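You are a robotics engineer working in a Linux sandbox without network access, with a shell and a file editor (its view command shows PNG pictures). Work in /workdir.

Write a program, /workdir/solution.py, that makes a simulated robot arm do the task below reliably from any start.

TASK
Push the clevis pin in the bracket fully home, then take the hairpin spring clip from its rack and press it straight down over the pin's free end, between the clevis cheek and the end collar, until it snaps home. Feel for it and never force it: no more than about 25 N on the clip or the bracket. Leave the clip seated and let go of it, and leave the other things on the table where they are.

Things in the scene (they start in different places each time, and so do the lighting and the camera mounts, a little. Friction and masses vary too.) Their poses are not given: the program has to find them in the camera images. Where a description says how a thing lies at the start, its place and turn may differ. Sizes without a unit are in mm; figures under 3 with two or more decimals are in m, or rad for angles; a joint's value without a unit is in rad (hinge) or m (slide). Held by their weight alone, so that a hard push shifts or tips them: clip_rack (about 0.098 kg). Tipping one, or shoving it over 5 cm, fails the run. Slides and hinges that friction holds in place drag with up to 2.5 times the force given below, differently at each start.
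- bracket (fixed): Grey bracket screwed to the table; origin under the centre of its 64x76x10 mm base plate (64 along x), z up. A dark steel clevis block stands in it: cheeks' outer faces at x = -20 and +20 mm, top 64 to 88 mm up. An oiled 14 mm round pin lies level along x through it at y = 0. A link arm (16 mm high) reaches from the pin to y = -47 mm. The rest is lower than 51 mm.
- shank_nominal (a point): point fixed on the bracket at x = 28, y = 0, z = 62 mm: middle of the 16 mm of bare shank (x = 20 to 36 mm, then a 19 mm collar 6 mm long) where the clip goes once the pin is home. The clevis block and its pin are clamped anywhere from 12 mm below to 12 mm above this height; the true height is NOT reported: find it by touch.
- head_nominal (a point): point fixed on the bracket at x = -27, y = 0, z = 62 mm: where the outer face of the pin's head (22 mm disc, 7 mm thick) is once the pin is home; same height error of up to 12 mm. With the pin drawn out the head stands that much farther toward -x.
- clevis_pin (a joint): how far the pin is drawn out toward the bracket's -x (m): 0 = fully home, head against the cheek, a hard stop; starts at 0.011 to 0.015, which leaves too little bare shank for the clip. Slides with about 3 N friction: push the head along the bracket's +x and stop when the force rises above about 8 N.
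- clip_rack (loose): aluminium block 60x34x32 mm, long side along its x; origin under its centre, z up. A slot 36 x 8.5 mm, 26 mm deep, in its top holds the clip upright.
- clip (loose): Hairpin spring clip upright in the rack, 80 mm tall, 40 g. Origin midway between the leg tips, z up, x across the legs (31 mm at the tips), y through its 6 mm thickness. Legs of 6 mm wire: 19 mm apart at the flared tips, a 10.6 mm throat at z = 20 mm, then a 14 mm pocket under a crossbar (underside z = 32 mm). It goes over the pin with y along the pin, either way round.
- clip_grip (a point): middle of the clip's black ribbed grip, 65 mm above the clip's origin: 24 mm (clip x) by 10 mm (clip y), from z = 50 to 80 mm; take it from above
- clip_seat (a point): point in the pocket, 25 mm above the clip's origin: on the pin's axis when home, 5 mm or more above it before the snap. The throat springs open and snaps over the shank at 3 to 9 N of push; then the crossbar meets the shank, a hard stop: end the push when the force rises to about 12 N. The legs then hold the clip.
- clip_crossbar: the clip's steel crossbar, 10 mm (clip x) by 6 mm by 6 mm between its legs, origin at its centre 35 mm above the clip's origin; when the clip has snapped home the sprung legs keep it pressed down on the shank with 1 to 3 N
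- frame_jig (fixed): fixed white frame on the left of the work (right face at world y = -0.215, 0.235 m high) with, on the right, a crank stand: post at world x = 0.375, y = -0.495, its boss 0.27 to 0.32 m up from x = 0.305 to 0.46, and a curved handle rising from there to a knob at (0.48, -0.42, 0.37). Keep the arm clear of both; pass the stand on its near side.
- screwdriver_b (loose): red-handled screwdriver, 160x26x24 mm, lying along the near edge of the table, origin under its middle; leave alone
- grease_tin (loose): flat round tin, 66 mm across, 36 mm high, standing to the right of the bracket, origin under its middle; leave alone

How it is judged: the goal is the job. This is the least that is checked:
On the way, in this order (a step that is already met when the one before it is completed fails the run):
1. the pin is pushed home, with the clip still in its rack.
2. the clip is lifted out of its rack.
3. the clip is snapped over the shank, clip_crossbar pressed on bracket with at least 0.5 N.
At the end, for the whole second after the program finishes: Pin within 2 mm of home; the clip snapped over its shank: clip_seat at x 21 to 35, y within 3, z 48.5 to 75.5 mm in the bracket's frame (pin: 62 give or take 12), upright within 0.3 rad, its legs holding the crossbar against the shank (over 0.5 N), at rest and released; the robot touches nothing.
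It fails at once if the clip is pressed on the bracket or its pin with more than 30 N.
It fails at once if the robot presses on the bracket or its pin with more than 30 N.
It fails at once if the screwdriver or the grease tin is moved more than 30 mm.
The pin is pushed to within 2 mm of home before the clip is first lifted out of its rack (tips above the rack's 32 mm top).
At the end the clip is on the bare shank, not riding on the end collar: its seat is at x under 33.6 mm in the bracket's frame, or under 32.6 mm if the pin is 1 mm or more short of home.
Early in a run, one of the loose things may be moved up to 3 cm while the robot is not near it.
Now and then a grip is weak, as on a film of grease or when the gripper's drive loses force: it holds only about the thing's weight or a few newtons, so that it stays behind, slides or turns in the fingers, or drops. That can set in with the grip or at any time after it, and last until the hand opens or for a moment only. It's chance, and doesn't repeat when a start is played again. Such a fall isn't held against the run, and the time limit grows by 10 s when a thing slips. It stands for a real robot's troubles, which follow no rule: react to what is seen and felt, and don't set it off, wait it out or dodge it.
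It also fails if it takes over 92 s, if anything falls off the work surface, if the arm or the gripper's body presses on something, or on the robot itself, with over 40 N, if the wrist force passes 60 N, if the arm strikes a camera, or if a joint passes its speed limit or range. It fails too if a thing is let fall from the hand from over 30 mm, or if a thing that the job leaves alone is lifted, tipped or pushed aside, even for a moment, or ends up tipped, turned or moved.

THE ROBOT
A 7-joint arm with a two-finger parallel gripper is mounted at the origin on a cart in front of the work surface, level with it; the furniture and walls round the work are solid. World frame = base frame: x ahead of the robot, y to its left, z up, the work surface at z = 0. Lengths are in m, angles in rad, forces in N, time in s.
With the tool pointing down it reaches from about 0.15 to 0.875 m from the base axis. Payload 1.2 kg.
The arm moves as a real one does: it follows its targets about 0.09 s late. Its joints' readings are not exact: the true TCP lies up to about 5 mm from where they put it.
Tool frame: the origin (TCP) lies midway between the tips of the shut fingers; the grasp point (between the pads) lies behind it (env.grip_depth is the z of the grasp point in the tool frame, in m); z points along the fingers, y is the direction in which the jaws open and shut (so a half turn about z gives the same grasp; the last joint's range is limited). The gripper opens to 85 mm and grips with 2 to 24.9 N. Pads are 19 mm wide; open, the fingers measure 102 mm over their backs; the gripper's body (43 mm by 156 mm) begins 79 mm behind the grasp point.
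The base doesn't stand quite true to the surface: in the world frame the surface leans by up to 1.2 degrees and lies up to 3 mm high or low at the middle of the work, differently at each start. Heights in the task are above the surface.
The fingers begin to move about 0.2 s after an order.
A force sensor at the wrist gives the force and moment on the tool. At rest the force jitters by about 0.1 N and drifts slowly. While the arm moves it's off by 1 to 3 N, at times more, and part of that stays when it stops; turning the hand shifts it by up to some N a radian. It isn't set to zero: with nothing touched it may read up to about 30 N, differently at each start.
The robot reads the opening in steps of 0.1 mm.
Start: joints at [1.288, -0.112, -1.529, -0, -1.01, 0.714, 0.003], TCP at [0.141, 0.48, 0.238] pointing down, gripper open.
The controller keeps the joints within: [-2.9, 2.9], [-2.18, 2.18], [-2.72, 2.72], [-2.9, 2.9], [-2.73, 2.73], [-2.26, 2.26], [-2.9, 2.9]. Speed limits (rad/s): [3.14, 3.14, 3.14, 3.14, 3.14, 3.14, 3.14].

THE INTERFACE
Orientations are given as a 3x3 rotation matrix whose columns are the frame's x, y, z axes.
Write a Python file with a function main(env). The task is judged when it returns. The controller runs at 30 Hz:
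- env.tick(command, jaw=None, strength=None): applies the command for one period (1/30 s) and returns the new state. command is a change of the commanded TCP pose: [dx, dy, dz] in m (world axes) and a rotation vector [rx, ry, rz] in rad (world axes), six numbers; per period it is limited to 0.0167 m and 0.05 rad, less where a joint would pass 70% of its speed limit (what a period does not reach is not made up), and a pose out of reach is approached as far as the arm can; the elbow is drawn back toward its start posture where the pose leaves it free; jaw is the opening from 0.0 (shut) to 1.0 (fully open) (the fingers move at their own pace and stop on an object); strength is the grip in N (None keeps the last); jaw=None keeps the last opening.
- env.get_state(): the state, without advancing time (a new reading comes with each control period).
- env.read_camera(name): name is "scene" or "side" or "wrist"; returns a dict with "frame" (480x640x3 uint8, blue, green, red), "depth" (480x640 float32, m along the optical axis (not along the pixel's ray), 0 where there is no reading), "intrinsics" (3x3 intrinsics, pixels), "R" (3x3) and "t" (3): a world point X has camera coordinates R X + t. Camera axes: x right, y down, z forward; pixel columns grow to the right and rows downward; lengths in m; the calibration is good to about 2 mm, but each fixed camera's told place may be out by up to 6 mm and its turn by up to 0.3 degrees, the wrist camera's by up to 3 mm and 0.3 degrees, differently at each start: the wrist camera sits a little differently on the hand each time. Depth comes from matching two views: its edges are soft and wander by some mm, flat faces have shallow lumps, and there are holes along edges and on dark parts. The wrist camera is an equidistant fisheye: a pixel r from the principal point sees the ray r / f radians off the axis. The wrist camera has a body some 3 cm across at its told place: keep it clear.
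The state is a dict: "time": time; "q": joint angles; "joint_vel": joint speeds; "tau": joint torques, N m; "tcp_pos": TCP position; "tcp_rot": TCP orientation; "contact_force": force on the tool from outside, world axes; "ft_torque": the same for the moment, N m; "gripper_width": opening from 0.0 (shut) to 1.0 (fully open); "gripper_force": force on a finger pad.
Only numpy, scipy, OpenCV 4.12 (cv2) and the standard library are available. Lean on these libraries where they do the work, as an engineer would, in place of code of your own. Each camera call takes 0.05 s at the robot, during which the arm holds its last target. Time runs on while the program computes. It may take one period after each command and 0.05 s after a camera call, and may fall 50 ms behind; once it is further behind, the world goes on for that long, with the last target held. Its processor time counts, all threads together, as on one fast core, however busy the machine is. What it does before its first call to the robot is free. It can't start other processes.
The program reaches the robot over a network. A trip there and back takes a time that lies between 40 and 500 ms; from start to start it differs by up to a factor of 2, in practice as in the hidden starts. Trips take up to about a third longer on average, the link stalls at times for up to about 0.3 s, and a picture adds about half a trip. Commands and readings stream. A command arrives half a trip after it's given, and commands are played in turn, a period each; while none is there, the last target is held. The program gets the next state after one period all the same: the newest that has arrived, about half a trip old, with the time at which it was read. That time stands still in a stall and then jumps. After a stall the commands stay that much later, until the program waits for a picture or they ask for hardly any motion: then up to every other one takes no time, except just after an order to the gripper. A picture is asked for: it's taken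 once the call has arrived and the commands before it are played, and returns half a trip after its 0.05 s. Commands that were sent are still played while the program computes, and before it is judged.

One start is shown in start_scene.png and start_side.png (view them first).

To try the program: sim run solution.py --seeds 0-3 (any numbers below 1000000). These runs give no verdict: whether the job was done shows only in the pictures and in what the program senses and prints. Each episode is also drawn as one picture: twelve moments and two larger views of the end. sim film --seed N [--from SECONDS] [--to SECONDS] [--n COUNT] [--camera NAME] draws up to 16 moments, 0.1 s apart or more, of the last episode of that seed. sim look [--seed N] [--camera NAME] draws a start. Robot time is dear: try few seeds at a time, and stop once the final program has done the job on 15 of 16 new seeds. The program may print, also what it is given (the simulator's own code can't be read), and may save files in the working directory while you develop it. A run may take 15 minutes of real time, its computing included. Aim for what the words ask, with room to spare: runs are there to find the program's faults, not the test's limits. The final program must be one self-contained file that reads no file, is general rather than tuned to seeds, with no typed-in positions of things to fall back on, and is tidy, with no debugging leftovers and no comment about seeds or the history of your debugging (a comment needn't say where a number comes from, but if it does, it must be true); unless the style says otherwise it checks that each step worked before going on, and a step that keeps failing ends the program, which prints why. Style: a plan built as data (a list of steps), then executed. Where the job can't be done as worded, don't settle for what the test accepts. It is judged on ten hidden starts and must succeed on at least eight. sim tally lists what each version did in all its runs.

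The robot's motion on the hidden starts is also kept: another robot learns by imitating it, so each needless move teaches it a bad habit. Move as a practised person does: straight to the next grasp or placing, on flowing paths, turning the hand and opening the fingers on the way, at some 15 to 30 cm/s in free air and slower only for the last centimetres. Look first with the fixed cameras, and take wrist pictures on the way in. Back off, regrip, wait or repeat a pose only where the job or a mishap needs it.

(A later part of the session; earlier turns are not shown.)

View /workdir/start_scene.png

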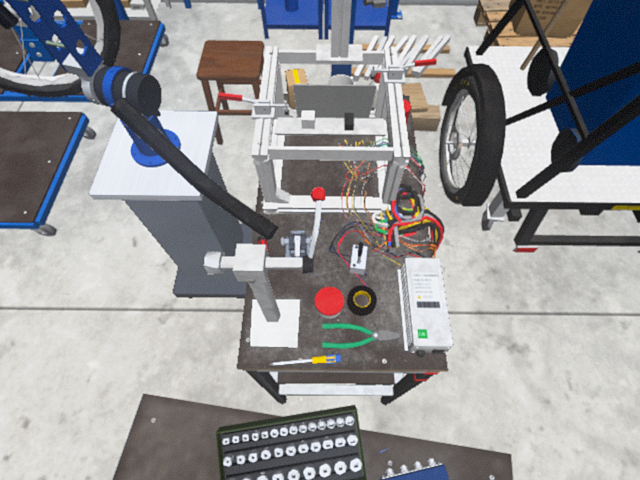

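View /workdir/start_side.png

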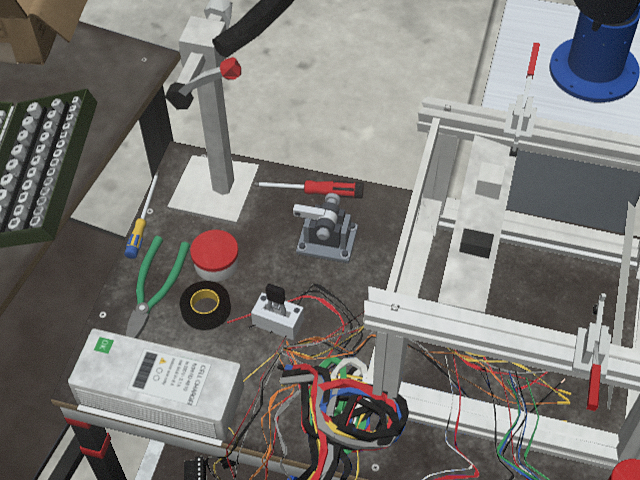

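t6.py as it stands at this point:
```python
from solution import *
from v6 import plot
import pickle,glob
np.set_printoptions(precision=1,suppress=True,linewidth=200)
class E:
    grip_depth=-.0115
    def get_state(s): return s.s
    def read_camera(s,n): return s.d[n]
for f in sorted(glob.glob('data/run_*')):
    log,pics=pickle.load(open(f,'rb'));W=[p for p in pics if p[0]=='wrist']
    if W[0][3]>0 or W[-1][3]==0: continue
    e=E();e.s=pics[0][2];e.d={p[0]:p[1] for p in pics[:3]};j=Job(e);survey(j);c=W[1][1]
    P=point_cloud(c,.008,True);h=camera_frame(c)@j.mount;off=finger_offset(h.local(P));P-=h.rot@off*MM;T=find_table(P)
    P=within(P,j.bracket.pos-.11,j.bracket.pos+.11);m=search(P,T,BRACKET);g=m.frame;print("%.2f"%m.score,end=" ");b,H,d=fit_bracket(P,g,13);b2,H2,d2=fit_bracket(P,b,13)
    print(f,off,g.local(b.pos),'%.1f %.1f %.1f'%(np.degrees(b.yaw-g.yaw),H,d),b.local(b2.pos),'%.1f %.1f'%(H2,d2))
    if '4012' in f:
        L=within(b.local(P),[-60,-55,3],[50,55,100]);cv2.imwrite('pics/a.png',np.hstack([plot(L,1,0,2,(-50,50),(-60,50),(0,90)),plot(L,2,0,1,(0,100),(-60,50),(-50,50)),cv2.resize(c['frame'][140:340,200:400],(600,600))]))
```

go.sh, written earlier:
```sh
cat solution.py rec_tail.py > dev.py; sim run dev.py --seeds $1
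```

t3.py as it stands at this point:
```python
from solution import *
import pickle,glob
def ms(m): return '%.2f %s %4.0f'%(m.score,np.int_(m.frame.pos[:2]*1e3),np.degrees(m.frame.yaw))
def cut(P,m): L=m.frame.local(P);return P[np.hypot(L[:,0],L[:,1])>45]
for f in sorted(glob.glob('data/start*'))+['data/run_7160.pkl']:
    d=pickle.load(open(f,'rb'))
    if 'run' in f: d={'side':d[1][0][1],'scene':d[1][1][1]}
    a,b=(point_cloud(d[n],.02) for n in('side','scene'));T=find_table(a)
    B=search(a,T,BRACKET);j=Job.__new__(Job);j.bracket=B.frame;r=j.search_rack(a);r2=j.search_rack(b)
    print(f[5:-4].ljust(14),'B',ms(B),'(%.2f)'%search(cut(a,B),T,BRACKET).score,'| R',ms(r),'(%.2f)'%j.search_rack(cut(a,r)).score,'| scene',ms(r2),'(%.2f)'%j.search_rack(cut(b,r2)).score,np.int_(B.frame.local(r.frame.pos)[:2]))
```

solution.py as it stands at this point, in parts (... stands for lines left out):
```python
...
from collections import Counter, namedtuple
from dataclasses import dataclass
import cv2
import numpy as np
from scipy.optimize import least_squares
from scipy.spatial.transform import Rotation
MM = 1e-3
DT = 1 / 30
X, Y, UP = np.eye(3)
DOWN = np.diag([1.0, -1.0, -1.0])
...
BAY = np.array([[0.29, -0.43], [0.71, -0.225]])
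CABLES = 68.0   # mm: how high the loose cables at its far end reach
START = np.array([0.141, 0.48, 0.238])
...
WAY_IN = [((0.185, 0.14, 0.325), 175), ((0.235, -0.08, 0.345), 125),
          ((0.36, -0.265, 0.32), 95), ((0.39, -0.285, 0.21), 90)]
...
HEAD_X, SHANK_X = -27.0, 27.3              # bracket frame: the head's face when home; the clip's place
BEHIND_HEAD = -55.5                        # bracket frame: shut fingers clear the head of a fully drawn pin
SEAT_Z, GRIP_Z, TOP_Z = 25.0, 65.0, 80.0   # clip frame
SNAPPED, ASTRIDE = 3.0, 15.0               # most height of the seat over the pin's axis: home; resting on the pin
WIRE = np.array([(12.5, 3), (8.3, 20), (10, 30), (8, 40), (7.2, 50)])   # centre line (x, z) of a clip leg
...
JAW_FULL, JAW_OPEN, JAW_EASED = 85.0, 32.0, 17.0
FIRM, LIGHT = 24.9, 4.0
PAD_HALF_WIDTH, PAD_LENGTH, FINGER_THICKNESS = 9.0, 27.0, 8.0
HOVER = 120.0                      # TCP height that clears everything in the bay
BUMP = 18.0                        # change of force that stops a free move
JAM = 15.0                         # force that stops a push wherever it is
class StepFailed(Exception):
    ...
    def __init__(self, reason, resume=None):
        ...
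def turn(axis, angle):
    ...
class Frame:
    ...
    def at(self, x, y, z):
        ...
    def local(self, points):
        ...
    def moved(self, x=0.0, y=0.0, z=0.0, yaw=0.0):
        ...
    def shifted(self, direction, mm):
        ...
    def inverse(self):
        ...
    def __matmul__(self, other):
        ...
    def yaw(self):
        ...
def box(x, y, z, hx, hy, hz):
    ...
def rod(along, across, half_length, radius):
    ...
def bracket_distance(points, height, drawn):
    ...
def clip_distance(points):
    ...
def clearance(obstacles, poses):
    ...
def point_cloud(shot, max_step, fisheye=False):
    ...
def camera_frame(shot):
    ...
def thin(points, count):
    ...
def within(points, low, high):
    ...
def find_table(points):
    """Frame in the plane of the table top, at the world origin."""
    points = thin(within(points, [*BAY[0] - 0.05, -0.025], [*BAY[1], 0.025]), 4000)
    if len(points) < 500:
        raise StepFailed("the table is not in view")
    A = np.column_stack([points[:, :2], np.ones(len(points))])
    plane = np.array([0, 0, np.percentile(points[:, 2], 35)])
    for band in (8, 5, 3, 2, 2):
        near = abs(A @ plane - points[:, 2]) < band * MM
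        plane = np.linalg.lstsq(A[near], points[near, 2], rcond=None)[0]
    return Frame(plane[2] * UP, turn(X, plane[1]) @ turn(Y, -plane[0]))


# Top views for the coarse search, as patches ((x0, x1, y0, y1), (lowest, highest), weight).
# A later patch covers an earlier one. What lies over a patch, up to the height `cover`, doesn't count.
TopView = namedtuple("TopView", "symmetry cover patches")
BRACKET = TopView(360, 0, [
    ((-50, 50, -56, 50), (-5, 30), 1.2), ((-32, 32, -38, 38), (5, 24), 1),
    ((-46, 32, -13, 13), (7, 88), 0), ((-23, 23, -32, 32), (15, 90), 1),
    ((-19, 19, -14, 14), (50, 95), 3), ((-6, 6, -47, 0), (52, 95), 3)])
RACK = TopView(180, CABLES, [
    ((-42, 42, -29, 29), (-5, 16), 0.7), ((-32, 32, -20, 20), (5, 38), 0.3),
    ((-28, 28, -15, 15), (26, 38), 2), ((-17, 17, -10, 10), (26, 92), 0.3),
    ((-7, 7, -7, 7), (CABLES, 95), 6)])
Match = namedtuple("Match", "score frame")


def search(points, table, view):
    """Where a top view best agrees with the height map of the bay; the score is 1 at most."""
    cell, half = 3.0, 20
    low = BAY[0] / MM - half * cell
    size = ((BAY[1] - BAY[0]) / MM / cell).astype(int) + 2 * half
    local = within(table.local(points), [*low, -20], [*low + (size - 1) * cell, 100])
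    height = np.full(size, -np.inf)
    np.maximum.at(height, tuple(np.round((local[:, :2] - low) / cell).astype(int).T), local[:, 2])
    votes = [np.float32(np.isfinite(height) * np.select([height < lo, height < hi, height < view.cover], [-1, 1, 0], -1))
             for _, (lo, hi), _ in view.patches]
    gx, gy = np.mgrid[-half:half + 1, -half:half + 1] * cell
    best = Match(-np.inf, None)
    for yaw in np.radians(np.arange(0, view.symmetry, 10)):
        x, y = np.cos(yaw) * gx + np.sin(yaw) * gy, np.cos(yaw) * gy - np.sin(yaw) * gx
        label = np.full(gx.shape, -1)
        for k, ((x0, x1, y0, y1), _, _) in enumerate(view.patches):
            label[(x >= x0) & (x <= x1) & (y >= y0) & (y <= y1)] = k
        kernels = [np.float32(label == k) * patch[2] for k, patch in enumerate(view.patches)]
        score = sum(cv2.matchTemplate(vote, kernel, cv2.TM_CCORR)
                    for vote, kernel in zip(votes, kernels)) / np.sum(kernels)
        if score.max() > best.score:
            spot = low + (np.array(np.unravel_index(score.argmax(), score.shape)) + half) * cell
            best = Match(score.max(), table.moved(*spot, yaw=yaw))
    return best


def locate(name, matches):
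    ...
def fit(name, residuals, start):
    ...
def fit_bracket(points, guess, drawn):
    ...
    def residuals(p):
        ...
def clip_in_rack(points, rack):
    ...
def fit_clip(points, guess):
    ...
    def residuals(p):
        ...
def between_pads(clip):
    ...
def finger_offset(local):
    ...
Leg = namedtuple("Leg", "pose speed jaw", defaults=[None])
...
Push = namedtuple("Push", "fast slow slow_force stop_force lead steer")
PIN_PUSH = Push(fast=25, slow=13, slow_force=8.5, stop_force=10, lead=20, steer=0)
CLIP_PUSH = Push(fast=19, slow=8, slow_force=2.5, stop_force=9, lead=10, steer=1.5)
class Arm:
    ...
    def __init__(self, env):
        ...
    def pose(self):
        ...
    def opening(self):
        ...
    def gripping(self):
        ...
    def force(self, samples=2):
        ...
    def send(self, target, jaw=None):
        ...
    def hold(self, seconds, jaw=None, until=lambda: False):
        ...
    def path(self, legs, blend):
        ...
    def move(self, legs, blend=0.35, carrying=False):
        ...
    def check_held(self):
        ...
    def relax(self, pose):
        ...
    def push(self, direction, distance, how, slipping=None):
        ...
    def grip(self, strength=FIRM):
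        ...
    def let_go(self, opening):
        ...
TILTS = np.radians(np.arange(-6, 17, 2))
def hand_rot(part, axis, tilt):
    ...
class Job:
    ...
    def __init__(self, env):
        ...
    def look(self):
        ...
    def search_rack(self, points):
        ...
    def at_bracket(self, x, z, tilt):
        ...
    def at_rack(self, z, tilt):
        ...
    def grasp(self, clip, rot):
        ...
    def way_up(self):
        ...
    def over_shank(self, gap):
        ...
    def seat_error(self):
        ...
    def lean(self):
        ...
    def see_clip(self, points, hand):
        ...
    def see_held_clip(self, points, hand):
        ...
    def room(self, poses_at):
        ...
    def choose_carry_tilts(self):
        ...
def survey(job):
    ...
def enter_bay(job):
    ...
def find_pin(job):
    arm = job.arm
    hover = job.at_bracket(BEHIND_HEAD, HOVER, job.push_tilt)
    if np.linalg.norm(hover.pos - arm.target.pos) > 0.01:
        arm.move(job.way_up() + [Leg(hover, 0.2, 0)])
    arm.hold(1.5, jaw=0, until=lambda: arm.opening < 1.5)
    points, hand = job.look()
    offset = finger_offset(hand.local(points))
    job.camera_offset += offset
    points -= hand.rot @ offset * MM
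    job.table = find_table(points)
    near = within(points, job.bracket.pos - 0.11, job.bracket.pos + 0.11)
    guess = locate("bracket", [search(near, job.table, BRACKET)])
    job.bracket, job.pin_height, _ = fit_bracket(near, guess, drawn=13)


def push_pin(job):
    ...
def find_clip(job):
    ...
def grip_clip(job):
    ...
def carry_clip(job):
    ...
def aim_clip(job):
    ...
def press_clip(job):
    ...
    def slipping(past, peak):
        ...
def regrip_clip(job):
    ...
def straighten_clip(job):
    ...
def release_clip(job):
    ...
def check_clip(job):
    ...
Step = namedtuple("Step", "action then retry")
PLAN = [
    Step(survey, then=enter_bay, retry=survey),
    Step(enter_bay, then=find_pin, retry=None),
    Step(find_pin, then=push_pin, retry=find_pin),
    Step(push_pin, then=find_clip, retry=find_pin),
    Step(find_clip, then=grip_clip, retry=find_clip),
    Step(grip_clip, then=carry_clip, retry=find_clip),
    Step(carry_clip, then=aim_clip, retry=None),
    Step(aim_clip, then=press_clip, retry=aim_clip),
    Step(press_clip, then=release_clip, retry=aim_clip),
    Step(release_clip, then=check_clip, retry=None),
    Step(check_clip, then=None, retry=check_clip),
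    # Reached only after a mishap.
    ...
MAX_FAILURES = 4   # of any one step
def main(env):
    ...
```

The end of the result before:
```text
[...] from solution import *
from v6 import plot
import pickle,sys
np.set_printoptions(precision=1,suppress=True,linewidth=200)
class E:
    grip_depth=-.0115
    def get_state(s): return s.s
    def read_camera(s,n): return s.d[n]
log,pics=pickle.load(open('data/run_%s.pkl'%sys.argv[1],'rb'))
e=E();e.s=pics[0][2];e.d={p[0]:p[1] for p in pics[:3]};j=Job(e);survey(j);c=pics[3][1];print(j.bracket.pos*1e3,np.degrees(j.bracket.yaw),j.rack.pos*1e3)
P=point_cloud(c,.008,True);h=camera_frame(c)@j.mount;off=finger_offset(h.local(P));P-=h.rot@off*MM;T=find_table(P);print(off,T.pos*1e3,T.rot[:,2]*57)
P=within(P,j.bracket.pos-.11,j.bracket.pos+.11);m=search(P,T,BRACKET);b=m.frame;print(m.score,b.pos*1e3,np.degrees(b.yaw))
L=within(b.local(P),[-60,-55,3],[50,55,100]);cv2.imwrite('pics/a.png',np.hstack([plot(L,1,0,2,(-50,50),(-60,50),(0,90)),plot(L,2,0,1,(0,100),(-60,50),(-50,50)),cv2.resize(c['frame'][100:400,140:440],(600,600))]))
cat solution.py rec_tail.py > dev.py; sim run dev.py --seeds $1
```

```bash
cd /workdir && sed -n 330,480p solution.py; ls data; cat cap.py rec_tail.py v6.py
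```

```bash
cd /workdir && cat > t9.py <<'E'
from solution import *
import pickle,sys
def hm(P,T,s=4):
    L=within(T.local(P),[450,-450,-20],[740,-200,100]);H=np.full((97,84),-20.)
    np.maximum.at(H,tuple(((L[:,:2]-[450,-450])/3).astype(int).T),L[:,2])
    im=cv2.applyColorMap(np.uint8(np.clip(H+10,0,110)*2.3),cv2.COLORMAP_TURBO);im[H==-20]=0
    return cv2.resize(im[::-1,::-1],None,fx=6,fy=6,interpolation=0)
log,pics=pickle.load(open('data/run_%s.pkl'%sys.argv[1],'rb'))
a,b=(point_cloud(pics[i][1],.02) for i in(0,1));T=find_table(a);c=point_cloud(pics[3][1],.008,True)
top=np.hstack([hm(a,T),hm(b,find_table(b)),hm(c,find_table(c))])
bot=np.hstack([pics[0][1]['frame'],pics[1][1]['frame']]);bot=cv2.resize(bot,(top.shape[1],567))
cv2.imwrite('pics/a.png',np.vstack([top,bot]))
E
python3 t9.py 10969
```

View /workdir/pics/a.png

```text
CLIP_PUSH = Push(fast=19, slow=8, slow_force=2.5, stop_force=9, lead=10, steer=1.5)


class Arm:
    """Streams poses to the controller and keeps track of the commanded one."""

    def __init__(self, env):
        self.env = env
        self.state = env.get_state()
        self.target = Frame(START, turn(UP, self.pose.yaw) @ DOWN)
        self.strength = FIRM
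        self.forces = [self.state["contact_force"]]
        self.unloaded = self.force()   # the reading just before the last push

    @property
    def pose(self):
        return Frame(self.state["tcp_pos"], self.state["tcp_rot"])

    @property
    def opening(self):
        return self.state["gripper_width"] * JAW_FULL

    @property
    def gripping(self):
        return 8 < self.opening < 13 and self.state["gripper_force"] > 0.6 * self.strength

    def force(self, samples=2):
        return np.mean(self.forces[-samples:], axis=0)

    def send(self, target, jaw=None):
        spin = Rotation.from_matrix(target.rot @ self.target.rot.T).as_rotvec()
        self.state = self.env.tick(np.r_[target.pos - self.target.pos, spin],
                                   jaw=None if jaw is None else jaw / JAW_FULL, strength=self.strength)
        self.target = target
        self.forces.append(self.state["contact_force"])

    def hold(self, seconds, jaw=None, until=lambda: False):
        for _ in range(round(seconds / DT)):
            self.send(self.target, jaw)
            if until():
                break

    def path(self, legs, blend):
        """(pose, jaw) for each period: straight legs, smoothed over `blend` seconds."""
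        poses = [self.target] + [leg.pose for leg in legs]
        quats = Rotation.from_matrix([pose.rot for pose in poses]).as_quat()
        times = [0.0]
        for k, leg in enumerate(legs):
            quats[k + 1] *= np.copysign(1, quats[k] @ quats[k + 1])
            angle = 2 * np.arccos(min(1.0, quats[k] @ quats[k + 1]))
            length = np.linalg.norm(leg.pose.pos - poses[k].pos)
            times.append(times[-1] + max(length / leg.speed, angle / 1.1, DT))
        window = np.hanning(round(blend / DT) + 2)[1:-1]
        clock = np.arange(2 - len(window), times[-1] / DT + len(window)) * DT
        rows = np.column_stack([np.convolve(np.interp(clock, times, column), window / window.sum(), "valid")
                                for column in np.column_stack([[pose.pos for pose in poses], quats]).T])
        for k, row in enumerate(rows):
            leg = legs[np.searchsorted(times[1:-1], k * DT)]
            yield Frame(row[:3], Rotation.from_quat(row[3:]).as_matrix()), leg.jaw

    def move(self, legs, blend=0.35, carrying=False):
        """Flow through the legs in free air; give way at a bump."""
        rest = self.force(4)
        for pose, jaw in self.path(legs, blend):
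            self.send(pose, jaw)
            if np.linalg.norm(self.force() - [rest, self.unloaded], axis=1).min() > BUMP:
                self.relax(self.pose)
                raise StepFailed("the hand bumped into something")
            if carrying:
                self.check_held()

    def check_held(self):
        if self.opening < 5:
            raise StepFailed("the clip slipped out of the fingers", resume=find_clip)

    def relax(self, pose):
        """Take the commanded pose back to `pose`, to unload a contact."""
        for step, _ in self.path([Leg(pose, 0.12)], 0.1):
            self.send(step)

    def push(self, direction, distance, how, slipping=None):
        """Push toward a hard stop expected `distance` mm ahead, then take the load off.

        `slipping(past, peak force)` may end it early. Returns how far past the expected place
        the hand got, and whether force stopped it.
        """
        start, self.unloaded = self.target, self.force(5)
        sent = peak = 0.0
        trim = np.zeros(3)
        for k in range(round(6 / DT)):
            moved = (self.pose.pos - start.pos) / MM
            past = moved @ direction - distance
            load = self.unloaded - self.force()
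            ahead = load @ direction
            peak = max(peak, ahead)
            if past > 4 or (past > -2 and ahead > how.stop_force) or np.linalg.norm(load) > JAM:
                break
            if slipping and slipping(past, peak):
                break
            speed = how.slow if ahead > how.slow_force else np.clip(-3 * (past + 3), how.slow, how.fast)
            sent += np.clip(distance + past + how.lead - sent, 0, speed * DT)
            if k * DT > 0.4 and peak < how.slow_force:
                trim = np.clip(trim - how.steer * DT * (moved - moved @ direction * direction), -3, 3)
            self.send(start.shifted(direction, sent).shifted(trim, 1))
        self.relax(self.target.shifted(direction, distance + past - sent))
        return past, ahead > how.stop_force

    def grip(self, strength=FIRM):
        """Shut the fingers; true if they then hold something of the clip's thickness."""
        self.strength = strength
        self.hold(1.3, jaw=0, until=lambda: self.gripping)
        return self.gripping

    def let_go(self, opening):
        self.hold(1.3, jaw=opening, until=lambda: self.opening > min(opening - 2, 20))


# ----------------------------------------------------------------------------------- the job

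TILTS = np.radians(np.arange(-6, 17, 2))


def hand_rot(part, axis, tilt):
    """Fingers down, jaws along an axis of the part, camera on the right, wrist leaning left.

    The pads stay flat on the clip at any tilt, so the tilt is free to keep the wrist clear.
    """
    y = part.rot @ axis
    y = y * np.copysign(1, y[0])
    z = -part.rot[:, 2]
    return turn(y, -tilt) @ np.column_stack([np.cross(y, z), y, z])


class Job:
    """What is known so far, and the hand poses that follow from it."""

    def __init__(self, env):
        self.env, self.arm = env, Arm(env)
        self.table = self.obstacles = self.bracket = self.rack = self.clip = None
        self.pin_height = None
        self.push_tilt = self.pick_tilt = self.place_tilt = 0.0
        self.mount = None              # the tool frame in the wrist camera's frame
        self.camera_offset = np.zeros(3)
        self.back_off = 0.0            # how far to draw back from the pin's head before rising
        self.held = None               # the clip's frame in the tool frame

    def look(self):
        """Wrist point cloud, and the hand's pose at the moment of the picture."""
        self.arm.hold(0.1)
        shot = self.env.read_camera("wrist")
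        self.arm.state = self.env.get_state()
env.npy
ex1.pkl
ex2.pkl
run_10969.pkl
run_11110.pkl
run_12916.pkl
run_1631.pkl
run_19203.pkl
run_2563.pkl
run_266.pkl
run_3935.pkl
run_4012.pkl
run_4607.pkl
run_5430.pkl
run_5959.pkl
run_631.pkl
run_6463.pkl
run_7160.pkl
run_7777.pkl
run_8483.pkl
run_8670.pkl
run_8808.pkl
start_0_7777.pkl
start_1_2563.pkl
start_2_8483.pkl
start_3_631.pkl
start_x_00266.pkl
start_x_03913.pkl
start_x_03935.pkl
start_x_03951.pkl
start_x_04607.pkl
start_x_05430.pkl
start_x_06463.pkl
start_x_08670.pkl
start_x_08808.pkl
start_x_10653.pkl
start_x_12916.pkl
start_x_19203.pkl
start_y_1631.pkl
start_z_00266.pkl
start_z_00863.pkl
start_z_01102.pkl
start_z_01398.pkl
start_z_02187.pkl
start_z_02412.pkl
start_z_03554.pkl
start_z_04012.pkl
start_z_04195.pkl
start_z_05959.pkl
start_z_07512.pkl
start_z_09236.pkl
start_z_09432.pkl
start_z_09518.pkl
start_z_09884.pkl
start_z_10538.pkl
start_z_11233.pkl
start_z_11405.pkl
start_z_11876.pkl
start_z_13814.pkl
start_z_15414.pkl
start_z_17398.pkl
start_z_18391.pkl
start_z_21846.pkl
import numpy as np, pickle, os
def main(env):
    s=env.get_state()
    d={'s':s}
    for n in ('side','scene'):
        d[n]=env.read_camera(n)
    pickle.dump(d,open('data/start_z_%05d.pkl'%(int(abs(s['contact_force'][0])*1000)),'wb'))
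    print(int(abs(s['contact_force'][0])*1000), env.get_state()['time'])

_main=main
def main(env):
    import pickle
    np.set_printoptions(precision=4,suppress=True,linewidth=200)
    class Rec:
        grip_depth=env.grip_depth
        def __init__(s): s.log=[];s.pics=[]
        def get_state(s): return env.get_state()
        def tick(s,c,jaw=None,strength=None):
            st=env.tick(c,jaw=jaw,strength=strength); s.log.append((np.array(c),jaw,st)); return st
        def read_camera(s,n):
            c=env.read_camera(n); s.pics.append((n,c,env.get_state(),len(s.log))); return c
    r=Rec(); k=int(abs(env.get_state()['contact_force'][0])*1000); print('id',k)
    try: _main(r)
    finally: pickle.dump((r.log,r.pics),open('data/run_%d.pkl'%k,'wb'))
from v import *
log,pics=pickle.load(open('data/ex2.pkl','rb'))
def plot(q,a,b,c,ra,rb,cr,s=6):
    im=np.zeros((int((ra[1]-ra[0])*s),int((rb[1]-rb[0])*s),3),np.uint8)
    for x in range(ra[0],ra[1],10): cv2.line(im,(0,(ra[1]-x)*s),(2000,(ra[1]-x)*s),(70,70,70));cv2.putText(im,'%d'%x,(0,(ra[1]-x)*s),0,.4,(255,255,255))
    for y in range(rb[0],rb[1],10): cv2.line(im,((y-rb[0])*s,0),((y-rb[0])*s,2000),(70,70,70));cv2.putText(im,'%d'%y,((y-rb[0])*s,12),0,.4,(255,255,255))
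    q=q[np.argsort(q[:,c])]
    col=cv2.applyColorMap(np.clip((q[:,c]-cr[0])/(cr[1]-cr[0])*255,10,255).astype(np.uint8)[:,None],cv2.COLORMAP_TURBO)[:,0]
    for p,k in zip(q,col): cv2.circle(im,(int((p[b]-rb[0])*s),int((ra[1]-p[a])*s)),1,k.tolist(),-1)
    return im
if __name__=='__main__':
  Q=[]
  for p in pics[2:]:
    c=p['wrist'];P=cloud(c,True);g=cv2.morphologyEx(c['depth'],cv2.MORPH_GRADIENT,np.ones((3,3)));m=(c['depth']>0)&(g<.005);Q.append(P[m])
  q=np.vstack(Q)*1000
  t=q[(abs(q[:,0]-420)<70)&(abs(q[:,1]+320)<70)&(q[:,2]<3)&(q[:,2]>-10)];z0=np.median(t[:,2]);print(z0)
  q[:,2]-=z0
  k=q[(abs(q[:,0]-420)<45)&(abs(q[:,1]+320)<60)&(q[:,2]>7)&(q[:,2]<95)];r=cv2.minAreaRect(k[k[:,2]<12][:,:2].astype(np.float32));print(r)
  a=np.radians((r[2]+45)%90-45);R=np.array([[np.cos(a),-np.sin(a),0],[np.sin(a),np.cos(a),0],[0,0,1]])
  L=(q-[*r[0],0])@R;L=L[(abs(L[:,0])<50)&(abs(L[:,1])<55)&(L[:,2]<95)&(L[:,2]>3)]
  ims=[plot(L,1,0,2,(-50,50),(-50,50),(0,90)),plot(L,2,0,1,(0,100),(-50,50),(-50,50)),plot(L,2,1,0,(0,100),(-50,50),(-50,50))]
  c=pics[3]['wrist'];s=pics[3]['s'];P=cloud(c,True);g=cv2.morphologyEx(c['depth'],cv2.MORPH_GRADIENT,np.ones((3,3)));m=(c['depth']>0)&(g<.005)
  F=(P[m]-s['tcp_pos'])@s['tcp_rot']*1000;F=F[(abs(F[:,0])<30)&(abs(F[:,1])<50)&(F[:,2]<10)]
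  im2=[plot(F,2,1,0,(-90,10),(-50,50),(-20,20)),plot(F,2,0,1,(-90,10),(-50,50),(-20,20)),plot(L[abs(L[:,1])<3],2,0,1,(0,100),(-50,50),(-5,5))]
  cv2.imwrite('pics/a.png',np.vstack([np.hstack(ims),np.hstack(im2)]))
```

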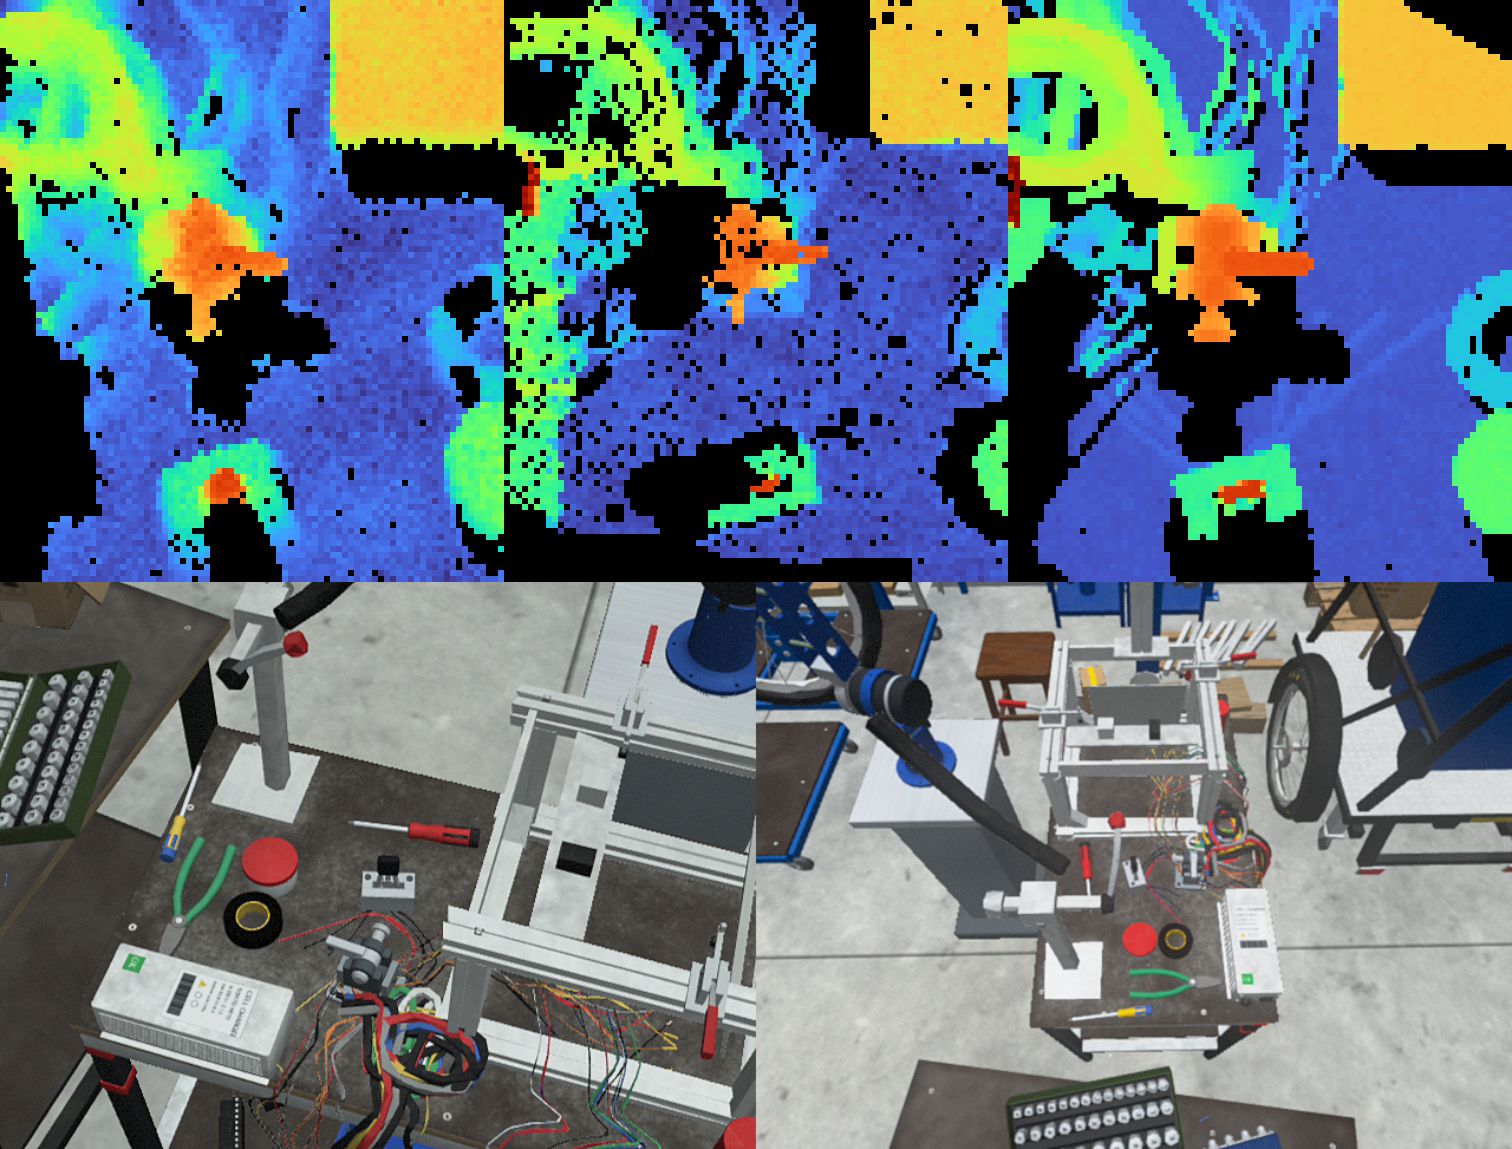

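```bash
cd /workdir && cp solution.py v3sol.py && python3 - <<'E'
s=open('solution.py').read()
s=s.replace('TopView = namedtuple("TopView", "symmetry cover patches")\nBRACKET = TopView(360, 0, [','TopView = namedtuple("TopView", "yaws cover patches")\nBRACKET = TopView(range(-60, 61, 10), 0, [')
s=s.replace('RACK = TopView(180, CABLES, [','RACK = TopView(range(0, 180, 10), CABLES, [')
s=s.replace('np.radians(np.arange(0, view.symmetry, 10))','np.radians(view.yaws)')
open('solution.py','w').write(s)
E
cat > t10.py <<'E'
from solution import *
import pickle,glob
def ms(m): return '%.2f %s %4.0f'%(m.score,np.int_(m.frame.pos[:2]*1e3),np.degrees(m.frame.yaw))
def cut(P,m): L=m.frame.local(P);return P[np.hypot(L[:,0],L[:,1])>45]
full=range(-180,180,10)
V={'old':BRACKET._replace(yaws=full),'c52':BRACKET._replace(yaws=full,cover=52),
 'c52h':TopView(full,55,[((-50, 50, -56, 50), (-5, 30), 1.2), ((-32, 32, -38, 38), (5, 24), 1),
    ((-46, 32, -13, 13), (7, 88), 0), ((-23, 23, -32, 32), (15, 90), 1),
    ((-19, 19, -14, 14), (56, 95), 3), ((-6, 6, -47, 0), (58, 95), 5)])}
for f in sorted(glob.glob('data/start*'))+['data/run_7160.pkl','data/run_10969.pkl']:
    d=pickle.load(open(f,'rb'))
    if 'run' in f: d={'side':d[1][0][1],'scene':d[1][1][1]}
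    a,b=(point_cloud(d[n],.02) for n in('side','scene'));T=find_table(a);T2=find_table(b)
    print(f[5:-4].ljust(14),end='')
    for k,v in V.items():
        B=search(a,T,v);print('|',ms(B),'(%.2f)'%search(cut(a,B),T,v).score,end=' ')
    B=search(b,T2,v);print('|| sc',ms(B),'(%.2f)'%search(cut(b,B),T2,v).score)
E
python3 t10.py
```

```text
start_0_7777  | 0.74 [ 589 -310]   10 (0.40) | 0.74 [ 589 -310]   10 (0.46) | 0.75 [ 589 -310]   10 (0.47) || sc 0.58 [ 592 -315]    0 (0.38)
start_1_2563  | 0.76 [ 430 -306]   10 (0.40) | 0.77 [ 430 -306]   10 (0.41) | 0.77 [ 430 -306]   10 (0.43) || sc 0.42 [ 439 -306]    0 (0.40)
start_2_8483  | 0.74 [ 403 -348]  -10 (0.48) | 0.74 [ 403 -348]  -10 (0.54) | 0.74 [ 403 -348]  -10 (0.50) || sc 0.42 [ 697 -399]   90 (0.34)
start_3_631   | 0.77 [ 478 -331]  -10 (0.48) | 0.77 [ 478 -331]  -10 (0.49) | 0.77 [ 481 -328]  -10 (0.49) || sc 0.41 [ 703 -393]   90 (0.32)
start_x_00266 | 0.72 [ 436 -300]    0 (0.44) | 0.72 [ 433 -300]   10 (0.45) | 0.72 [ 433 -300]   10 (0.47) || sc 0.41 [ 454 -307]  -10 (0.39)
start_x_03913 | 0.76 [ 505 -294]  -10 (0.41) | 0.76 [ 505 -294]  -10 (0.45) | 0.75 [ 505 -294]  -10 (0.49) || sc 0.57 [ 511 -294]  -10 (0.44)
start_x_03935 | 0.69 [ 376 -306]   10 (0.47) | 0.69 [ 376 -306]   10 (0.50) | 0.68 [ 376 -306]   10 (0.48) || sc 0.40 [ 700 -402]   90 (0.26)
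start_x_03951 | 0.70 [ 481 -331]   -0 (0.42) | 0.71 [ 481 -331]   -0 (0.45) | 0.71 [ 481 -331]   -0 (0.49) || sc 0.42 [ 700 -396]   90 (0.42)
start_x_04607 | 0.79 [ 469 -340]   -0 (0.45) | 0.79 [ 469 -340]   -0 (0.47) | 0.79 [ 469 -337]   -0 (0.52) || sc 0.42 [ 700 -400]   90 (0.33)
start_x_05430 | 0.72 [ 430 -363]  -20 (0.47) | 0.72 [ 430 -363]  -20 (0.48) | 0.72 [ 430 -363]  -20 (0.49) || sc 0.40 [ 700 -390]  110 (0.33)
start_x_06463 | 0.75 [ 451 -336]    0 (0.44) | 0.75 [ 451 -336]    0 (0.46) | 0.73 [ 451 -336]    0 (0.50) || sc 0.40 [ 700 -396]   90 (0.33)
start_x_08670 | 0.75 [ 448 -333]  -10 (0.48) | 0.75 [ 448 -333]  -10 (0.49) | 0.76 [ 448 -333]  -10 (0.45) || sc 0.45 [ 439 -340]   -0 (0.40)
start_x_08808 | 0.75 [ 586 -300]   10 (0.45) | 0.76 [ 586 -300]   10 (0.49) | 0.73 [ 586 -303]   10 (0.53) || sc 0.60 [ 592 -303]    0 (0.40)
start_x_10653 | 0.70 [ 484 -319]   10 (0.46) | 0.70 [ 484 -319]   -0 (0.47) | 0.70 [ 484 -319]   10 (0.48) || sc 0.44 [ 478 -309]   10 (0.37)
start_x_12916 | 0.69 [ 454 -345]    0 (0.45) | 0.69 [ 454 -345]    0 (0.47) | 0.59 [ 454 -345]    0 (0.47) || sc 0.38 [ 697 -393]   90 (0.36)
start_x_19203 | 0.73 [ 499 -345]  -20 (0.47) | 0.73 [ 499 -345]  -20 (0.48) | 0.74 [ 499 -345]  -20 (0.49) || sc 0.52 [ 490 -343]  -10 (0.41)
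start_y_1631  | 0.71 [ 493 -295]   -0 (0.43) | 0.71 [ 496 -298]  -10 (0.48) | 0.72 [ 493 -295]   -0 (0.50) || sc 0.43 [ 697 -397]  100 (0.43)
start_z_00266 | 0.70 [ 490 -288]  -10 (0.43) | 0.70 [ 490 -288]  -10 (0.45) | 0.69 [ 490 -288]  -10 (0.49) || sc 0.44 [ 499 -289]  -10 (0.40)
start_z_00863 | 0.77 [ 451 -352]   -0 (0.45) | 0.77 [ 451 -352]   -0 (0.47) | 0.74 [ 454 -355]  -10 (0.51) || sc 0.40 [ 703 -391]   80 (0.33)
start_z_01102 | 0.72 [ 469 -306]   -0 (0.42) | 0.72 [ 469 -306]   -0 (0.44) | 0.72 [ 469 -306]   -0 (0.48) || sc 0.38 [ 706 -402]  100 (0.32)
start_z_01398 | 0.68 [ 505 -288]  -10 (0.41) | 0.68 [ 505 -288]  -10 (0.44) | 0.68 [ 505 -282]    0 (0.47) || sc 0.42 [ 505 -291]  -10 (0.38)
start_z_02187 | 0.74 [ 427 -358]  -20 (0.41) | 0.75 [ 427 -358]  -20 (0.42) | 0.75 [ 427 -355]  -20 (0.47) || sc 0.44 [ 442 -358]  -90 (0.39)
start_z_02412 | 0.78 [ 571 -325]  -10 (0.45) | 0.78 [ 571 -325]  -10 (0.48) | 0.78 [ 571 -325]  -10 (0.50) || sc 0.55 [ 571 -337]  -10 (0.41)
start_z_03554 | 0.78 [ 439 -315]    0 (0.45) | 0.78 [ 439 -315]    0 (0.47) | 0.79 [ 439 -315]    0 (0.51) || sc 0.43 [ 442 -324]   -0 (0.41)
start_z_04012 | 0.75 [ 409 -369]    0 (0.42) | 0.75 [ 409 -369]    0 (0.47) | 0.75 [ 409 -366]    0 (0.46) || sc 0.40 [ 706 -397]   90 (0.26)
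start_z_04195 | 0.75 [ 400 -300]    0 (0.43) | 0.75 [ 400 -300]    0 (0.47) | 0.75 [ 403 -300]  -10 (0.44) || sc 0.42 [ 700 -400]   90 (0.41)
start_z_05959 | 0.68 [ 424 -337]   -0 (0.43) | 0.68 [ 424 -337]   -0 (0.45) | 0.69 [ 427 -337]   -0 (0.47) || sc 0.45 [ 436 -355] -100 (0.42)
start_z_07512 | 0.73 [ 427 -288]   10 (0.48) | 0.73 [ 427 -288]   10 (0.50) | 0.72 [ 424 -288]   10 (0.49) || sc 0.45 [ 436 -297]  -10 (0.41)
start_z_09236 | 0.71 [ 604 -337]  -30 (0.43) | 0.74 [ 604 -337]  -30 (0.45) | 0.74 [ 604 -337]  -30 (0.49) || sc 0.53 [ 601 -331]  -20 (0.40)
start_z_09432 | 0.74 [ 445 -294]  -20 (0.46) | 0.74 [ 445 -294]  -20 (0.48) | 0.71 [ 442 -294]  -20 (0.49) || sc 0.44 [ 439 -294]  -20 (0.42)
start_z_09518 | 0.69 [ 598 -318]   10 (0.43) | 0.73 [ 604 -318]    0 (0.45) | 0.73 [ 604 -318]    0 (0.43) || sc 0.50 [ 601 -321]    0 (0.44)
start_z_09884 | 0.70 [ 487 -292]   10 (0.47) | 0.71 [ 487 -292]   10 (0.48) | 0.70 [ 487 -292]   10 (0.51) || sc 0.42 [ 484 -295]   10 (0.42)
start_z_10538 | 0.76 [ 475 -333]    0 (0.45) | 0.77 [ 475 -333]    0 (0.52) | 0.75 [ 475 -333]    0 (0.49) || sc 0.38 [ 700 -399]  100 (0.37)
start_z_11233 | 0.70 [ 466 -339]  -10 (0.43) | 0.71 [ 466 -339]  -10 (0.44) | 0.71 [ 469 -336]  -10 (0.45) || sc 0.42 [ 700 -396]  100 (0.32)
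start_z_11405 | 0.77 [ 595 -333]  -30 (0.44) | 0.78 [ 595 -333]  -30 (0.46) | 0.78 [ 595 -333]  -30 (0.40) || sc 0.57 [ 604 -336]  -30 (0.37)
start_z_11876 | 0.73 [ 451 -361]   -0 (0.43) | 0.74 [ 451 -361]   -0 (0.45) | 0.74 [ 451 -361]   -0 (0.43) || sc 0.39 [ 706 -400]   90 (0.33)
start_z_13814 | 0.74 [ 427 -339]  -10 (0.40) | 0.75 [ 427 -339]  -10 (0.42) | 0.75 [ 427 -339]  -10 (0.47) || sc 0.46 [ 430 -357] -110 (0.43)
start_z_15414 | 0.74 [ 433 -348]    0 (0.43) | 0.74 [ 433 -348]    0 (0.46) | 0.76 [ 433 -348]    0 (0.51) || sc 0.44 [ 439 -360] -100 (0.43)
start_z_17398 | 0.73 [ 442 -300]   -0 (0.41) | 0.73 [ 442 -300]   -0 (0.43) | 0.74 [ 439 -300]   10 (0.45) || sc 0.42 [ 445 -300]    0 (0.40)
start_z_18391 | 0.78 [ 463 -307]  -10 (0.51) | 0.78 [ 463 -307]  -10 (0.52) | 0.79 [ 463 -307]  -10 (0.48) || sc 0.46 [ 457 -316]  -10 (0.43)
start_z_21846 | 0.67 [ 466 -325]   -0 (0.42) | 0.68 [ 466 -325]   -0 (0.45) | 0.69 [ 466 -325]   -0 (0.49) || sc 0.38 [ 697 -396]  110 (0.28)
run_7160      | 0.69 [ 601 -318]   10 (0.44) | 0.73 [ 601 -318]   10 (0.45) | 0.68 [ 601 -318]   10 (0.48) || sc 0.54 [ 601 -312]   10 (0.38)
run_10969     | 0.60 [ 619 -300] -130 (0.42) | 0.66 [ 613 -294]  -10 (0.45) | 0.68 [ 613 -294]  -10 (0.47) || sc 0.52 [ 616 -312]    0 (0.41)
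```

```bash
cd /workdir && python3 - <<'E'
s=open('solution.py').read()
s=s.replace('BRACKET = TopView(range(-60, 61, 10), 0, [','BRACKET = TopView(range(-60, 61, 10), 52, [')
s=s.replace('''# A later patch covers an earlier one. What lies over a patch, up to the height `cover`, doesn't count.
''','''# A later patch covers an earlier one. What lies over a patch, up to the height `cover`, doesn't count.
# `yaws` (degrees) are the turns tried: the gripper's body fits the bay only with the pin roughly along it.
''')
s=s.replace('''    near = within(points, job.bracket.pos - 0.11, job.bracket.pos + 0.11)
''','''    near = points[np.linalg.norm(job.bracket.local(points)[:, :2], axis=1) < 85]
''')
open('solution.py','w').write(s)
E
python3 t6.py; mv data/run_10969.pkl data/old_10969.pkl; sh go.sh 402
```

```text
0.56 data/run_10969.pkl [1.9 0.8 1.7] [-0.  -0.4  0.5] -4.6 62.0 15.1 [ 0.1 -0.   0. ] 61.9 15.3
0.74 data/run_11110.pkl [ 1.5  0.1 -0.6] [-3.4  0.5  0.1] 4.4 72.8 14.7 [-0. -0.  0.] 72.7 14.7
0.77 data/run_12916.pkl [ 2.8  0.2 -0.1] [-4.9 -1.2 -0.1] 8.8 51.1 11.7 [ 0. -0.  0.] 51.1 11.9
0.75 data/run_1631.pkl [ 0.3  0.6 -2. ] [-5.   2.4 -0. ] 8.1 55.8 14.9 [ 0. -0.  0.] 55.8 15.0
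0.74 data/run_266.pkl [ 1.3  2.  -1.5] [-2.9  3.1  0. ] 6.7 63.0 13.2 [-0.  0. -0.] 63.0 13.2
0.75 data/run_3935.pkl [-1.2  0.2  0.6] [-3.1 -1.   0.2] 5.5 70.8 11.5 [-0.  0. -0.] 70.8 11.6
0.72 data/run_4012.pkl [ 0.1  1.1 -0. ] [-4.8 -0.4  0. ] 10.8 72.2 14.3 [-0. -0.  0.] 72.2 14.3
0.71 data/run_4607.pkl [ 0.8  1.8 -1.2] [-3.1  0.5  0.1] 4.2 72.6 14.7 [ 0. -0. -0.] 72.6 14.7
0.76 data/run_5430.pkl [2.1 3.  0.4] [-1.8 -0.8  0. ] 2.0 62.0 12.0 [ 0. -0. -0.] 62.1 12.2
0.74 data/run_5959.pkl [2.4 0.9 0.9] [-1.7 -1.   0.2] 4.7 66.2 13.8 [-0.   0.  -0.1] 66.2 13.7
0.76 data/run_6463.pkl [-0.6  1.7 -3.3] [-1.7 -0.9  0. ] 5.1 59.3 12.4 [-0.  0. -0.] 59.3 12.4
0.74 data/run_7160.pkl [-0.5 -1.6 -1.7] [ 3.8 -1.1 -0. ] -7.2 50.3 13.5 [0.1 0.  0. ] 50.3 13.2
0.71 data/run_8670.pkl [ 0.6 -0.3 -1.9] [-1.6  1.7 -0. ] 6.4 69.4 13.3 [ 0. -0.  0.] 69.4 13.3
0.79 data/run_8808.pkl [ 0.6 -0.3 -2.7] [-2.4  0.4  0.1] 4.6 53.1 13.6 [-0.  0. -0.] 53.1 13.6
seed 402: ran (20.77 s, 0.4 s of it while the program computed)
  peaks (forces smoothed over 0.04 s; joint_speed as a share of its limit): {'wrist_N': 14.13, 'joint_speed': 0.42}
  printed:
    id 10969
    The pin is home and the clip is seated: its seat is seen at x = 30.4 mm, 0.6 mm off the pin's axis, leaning 0.05 rad.
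seed 402 drawn, picture: /workdir/pics/film_102_402.png
1 run
```

View /workdir/pics/film_102_402.png

```bash
cd /workdir && cat replay.py summ.py | head -80
```

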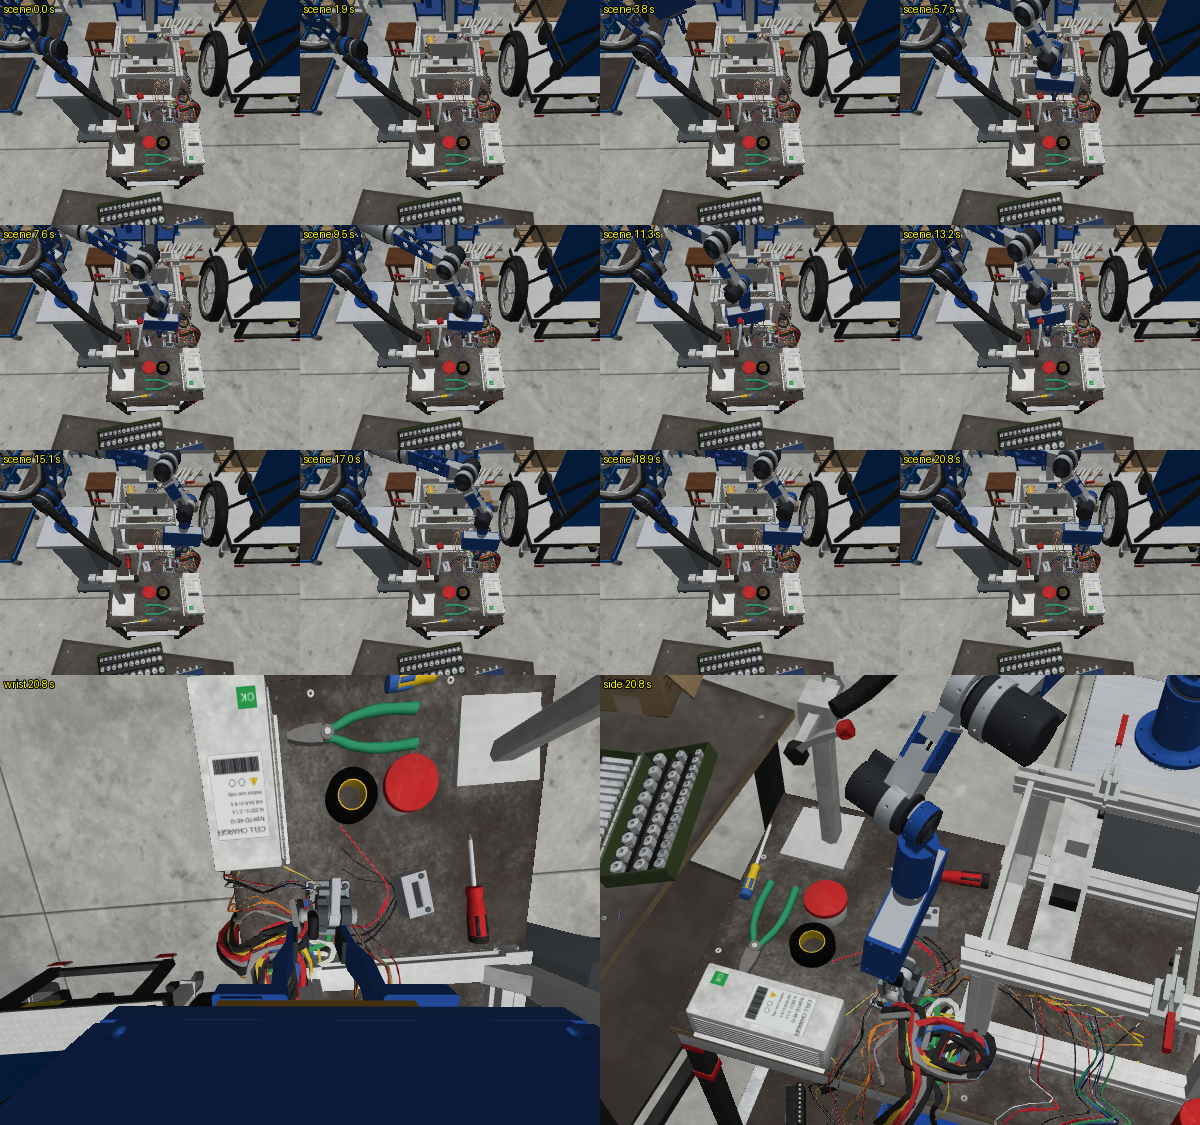

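```text
from solution import *
import pickle,sys,time
np.set_printoptions(precision=1,suppress=True,linewidth=200)
class E:
    grip_depth=-.0115
    def get_state(s): return s.s
for k in sys.argv[1:]:
    log,pics=pickle.load(open('data/run_%s.pkl'%k,'rb'));e=E();e.s=pics[0][2];j=Job(e)
    W=[p for p in pics if p[0]=='wrist'];mount=camera_frame(W[0][1]).inverse()@Frame(W[0][2]['tcp_pos'],W[0][2]['tcp_rot'])
    if W[0][3]==0: W=W[1:]
    def look(p,off):
        h=camera_frame(p[1])@mount;j.arm.state=p[2];return point_cloud(p[1],.008,True)-h.rot@off*MM,h
    P,h=look(W[0],np.zeros(3));off=finger_offset(h.local(P));P,h=look(W[0],off);T=find_table(P)
    j.bracket,j.pin_height,_=fit_bracket(P,search(P,T,BRACKET).frame,13)
    P,h=look(W[1],off);r=j.search_rack(P).frame;c=clip_in_rack(P,r);print(k,'rack',r.local(c.at(0,0,65)),r.rot.T@c.rot[:,2]*57)
    j.held=between_pads(j.grasp(c,h.rot).inverse()@c);first=True
    for p in W[2:]:
        P,h=look(p,off)
        try:
          if j.arm.opening<13:
            if first: j.bracket,j.pin_height,_=fit_bracket(P,j.bracket,0);first=False
            j.see_held_clip(P,h)
          elif first: continue
          else:
            j.clip=Frame(j.bracket.at(28,0,j.pin_height-25),j.clip.rot);j.see_clip(P,h)
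          print('   %.0f'%j.arm.opening,j.seat_error(),j.bracket.rot.T@j.clip.rot[:,2]*57,h.local(j.clip.at(0,0,65)))
        except StepFailed as x: print(x)
from solution import *
import pickle,sys
ims=[]
env=np.load('data/env.npy');crank=env[(env[:,2]>.2)&(env[:,0]>.25)&(env[:,1]>-.12)&(env[:,1]<.16)]
for k in sys.argv[1:]:
    log,pics=pickle.load(open('data/run_%s.pkl'%k,'rb'))
    ob=within(np.vstack([point_cloud(p[1],.02) for p in pics[:2]]),[.15,-.56,.14],[.72,-.12,.6]);ob=np.vstack([thin(ob,6000),thin(crank,3000)])
    S=[l[2] for l in log][::3];c=np.array([clearance(ob,[Frame(s['tcp_pos'],s['tcp_rot'])]) for s in S]);T=np.array([s['time'] for s in S])
    fi=[]
    for s in S:
        x,y,z=Frame(s['tcp_pos'],s['tcp_rot']).local(ob).T;fi.append(box(x,y,z+45,10,13+s['gripper_width']*42,45).min())
    print(k,'entry %.0f fingers %.0f work %.0f at %.1f'%(c[T<4.5].min(),min(fi),c[T>4.5].min(),T[T>4.5][c[T>4.5].argmin()]), 'q4 %.2f'%max(abs(s['q'][3]) for s in S))
    ims.append(cv2.resize(pics[-1][1]['frame'][160:340,260:420],None,fx=2,fy=2,interpolation=cv2.INTER_CUBIC));cv2.putText(ims[-1],k,(5,20),0,.6,(0,255,255))
while len(ims)%4: ims.append(ims[0]*0)
cv2.imwrite('pics/a.png',np.vstack([np.hstack(ims[i:i+4]) for i in range(0,len(ims),4)]))
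```

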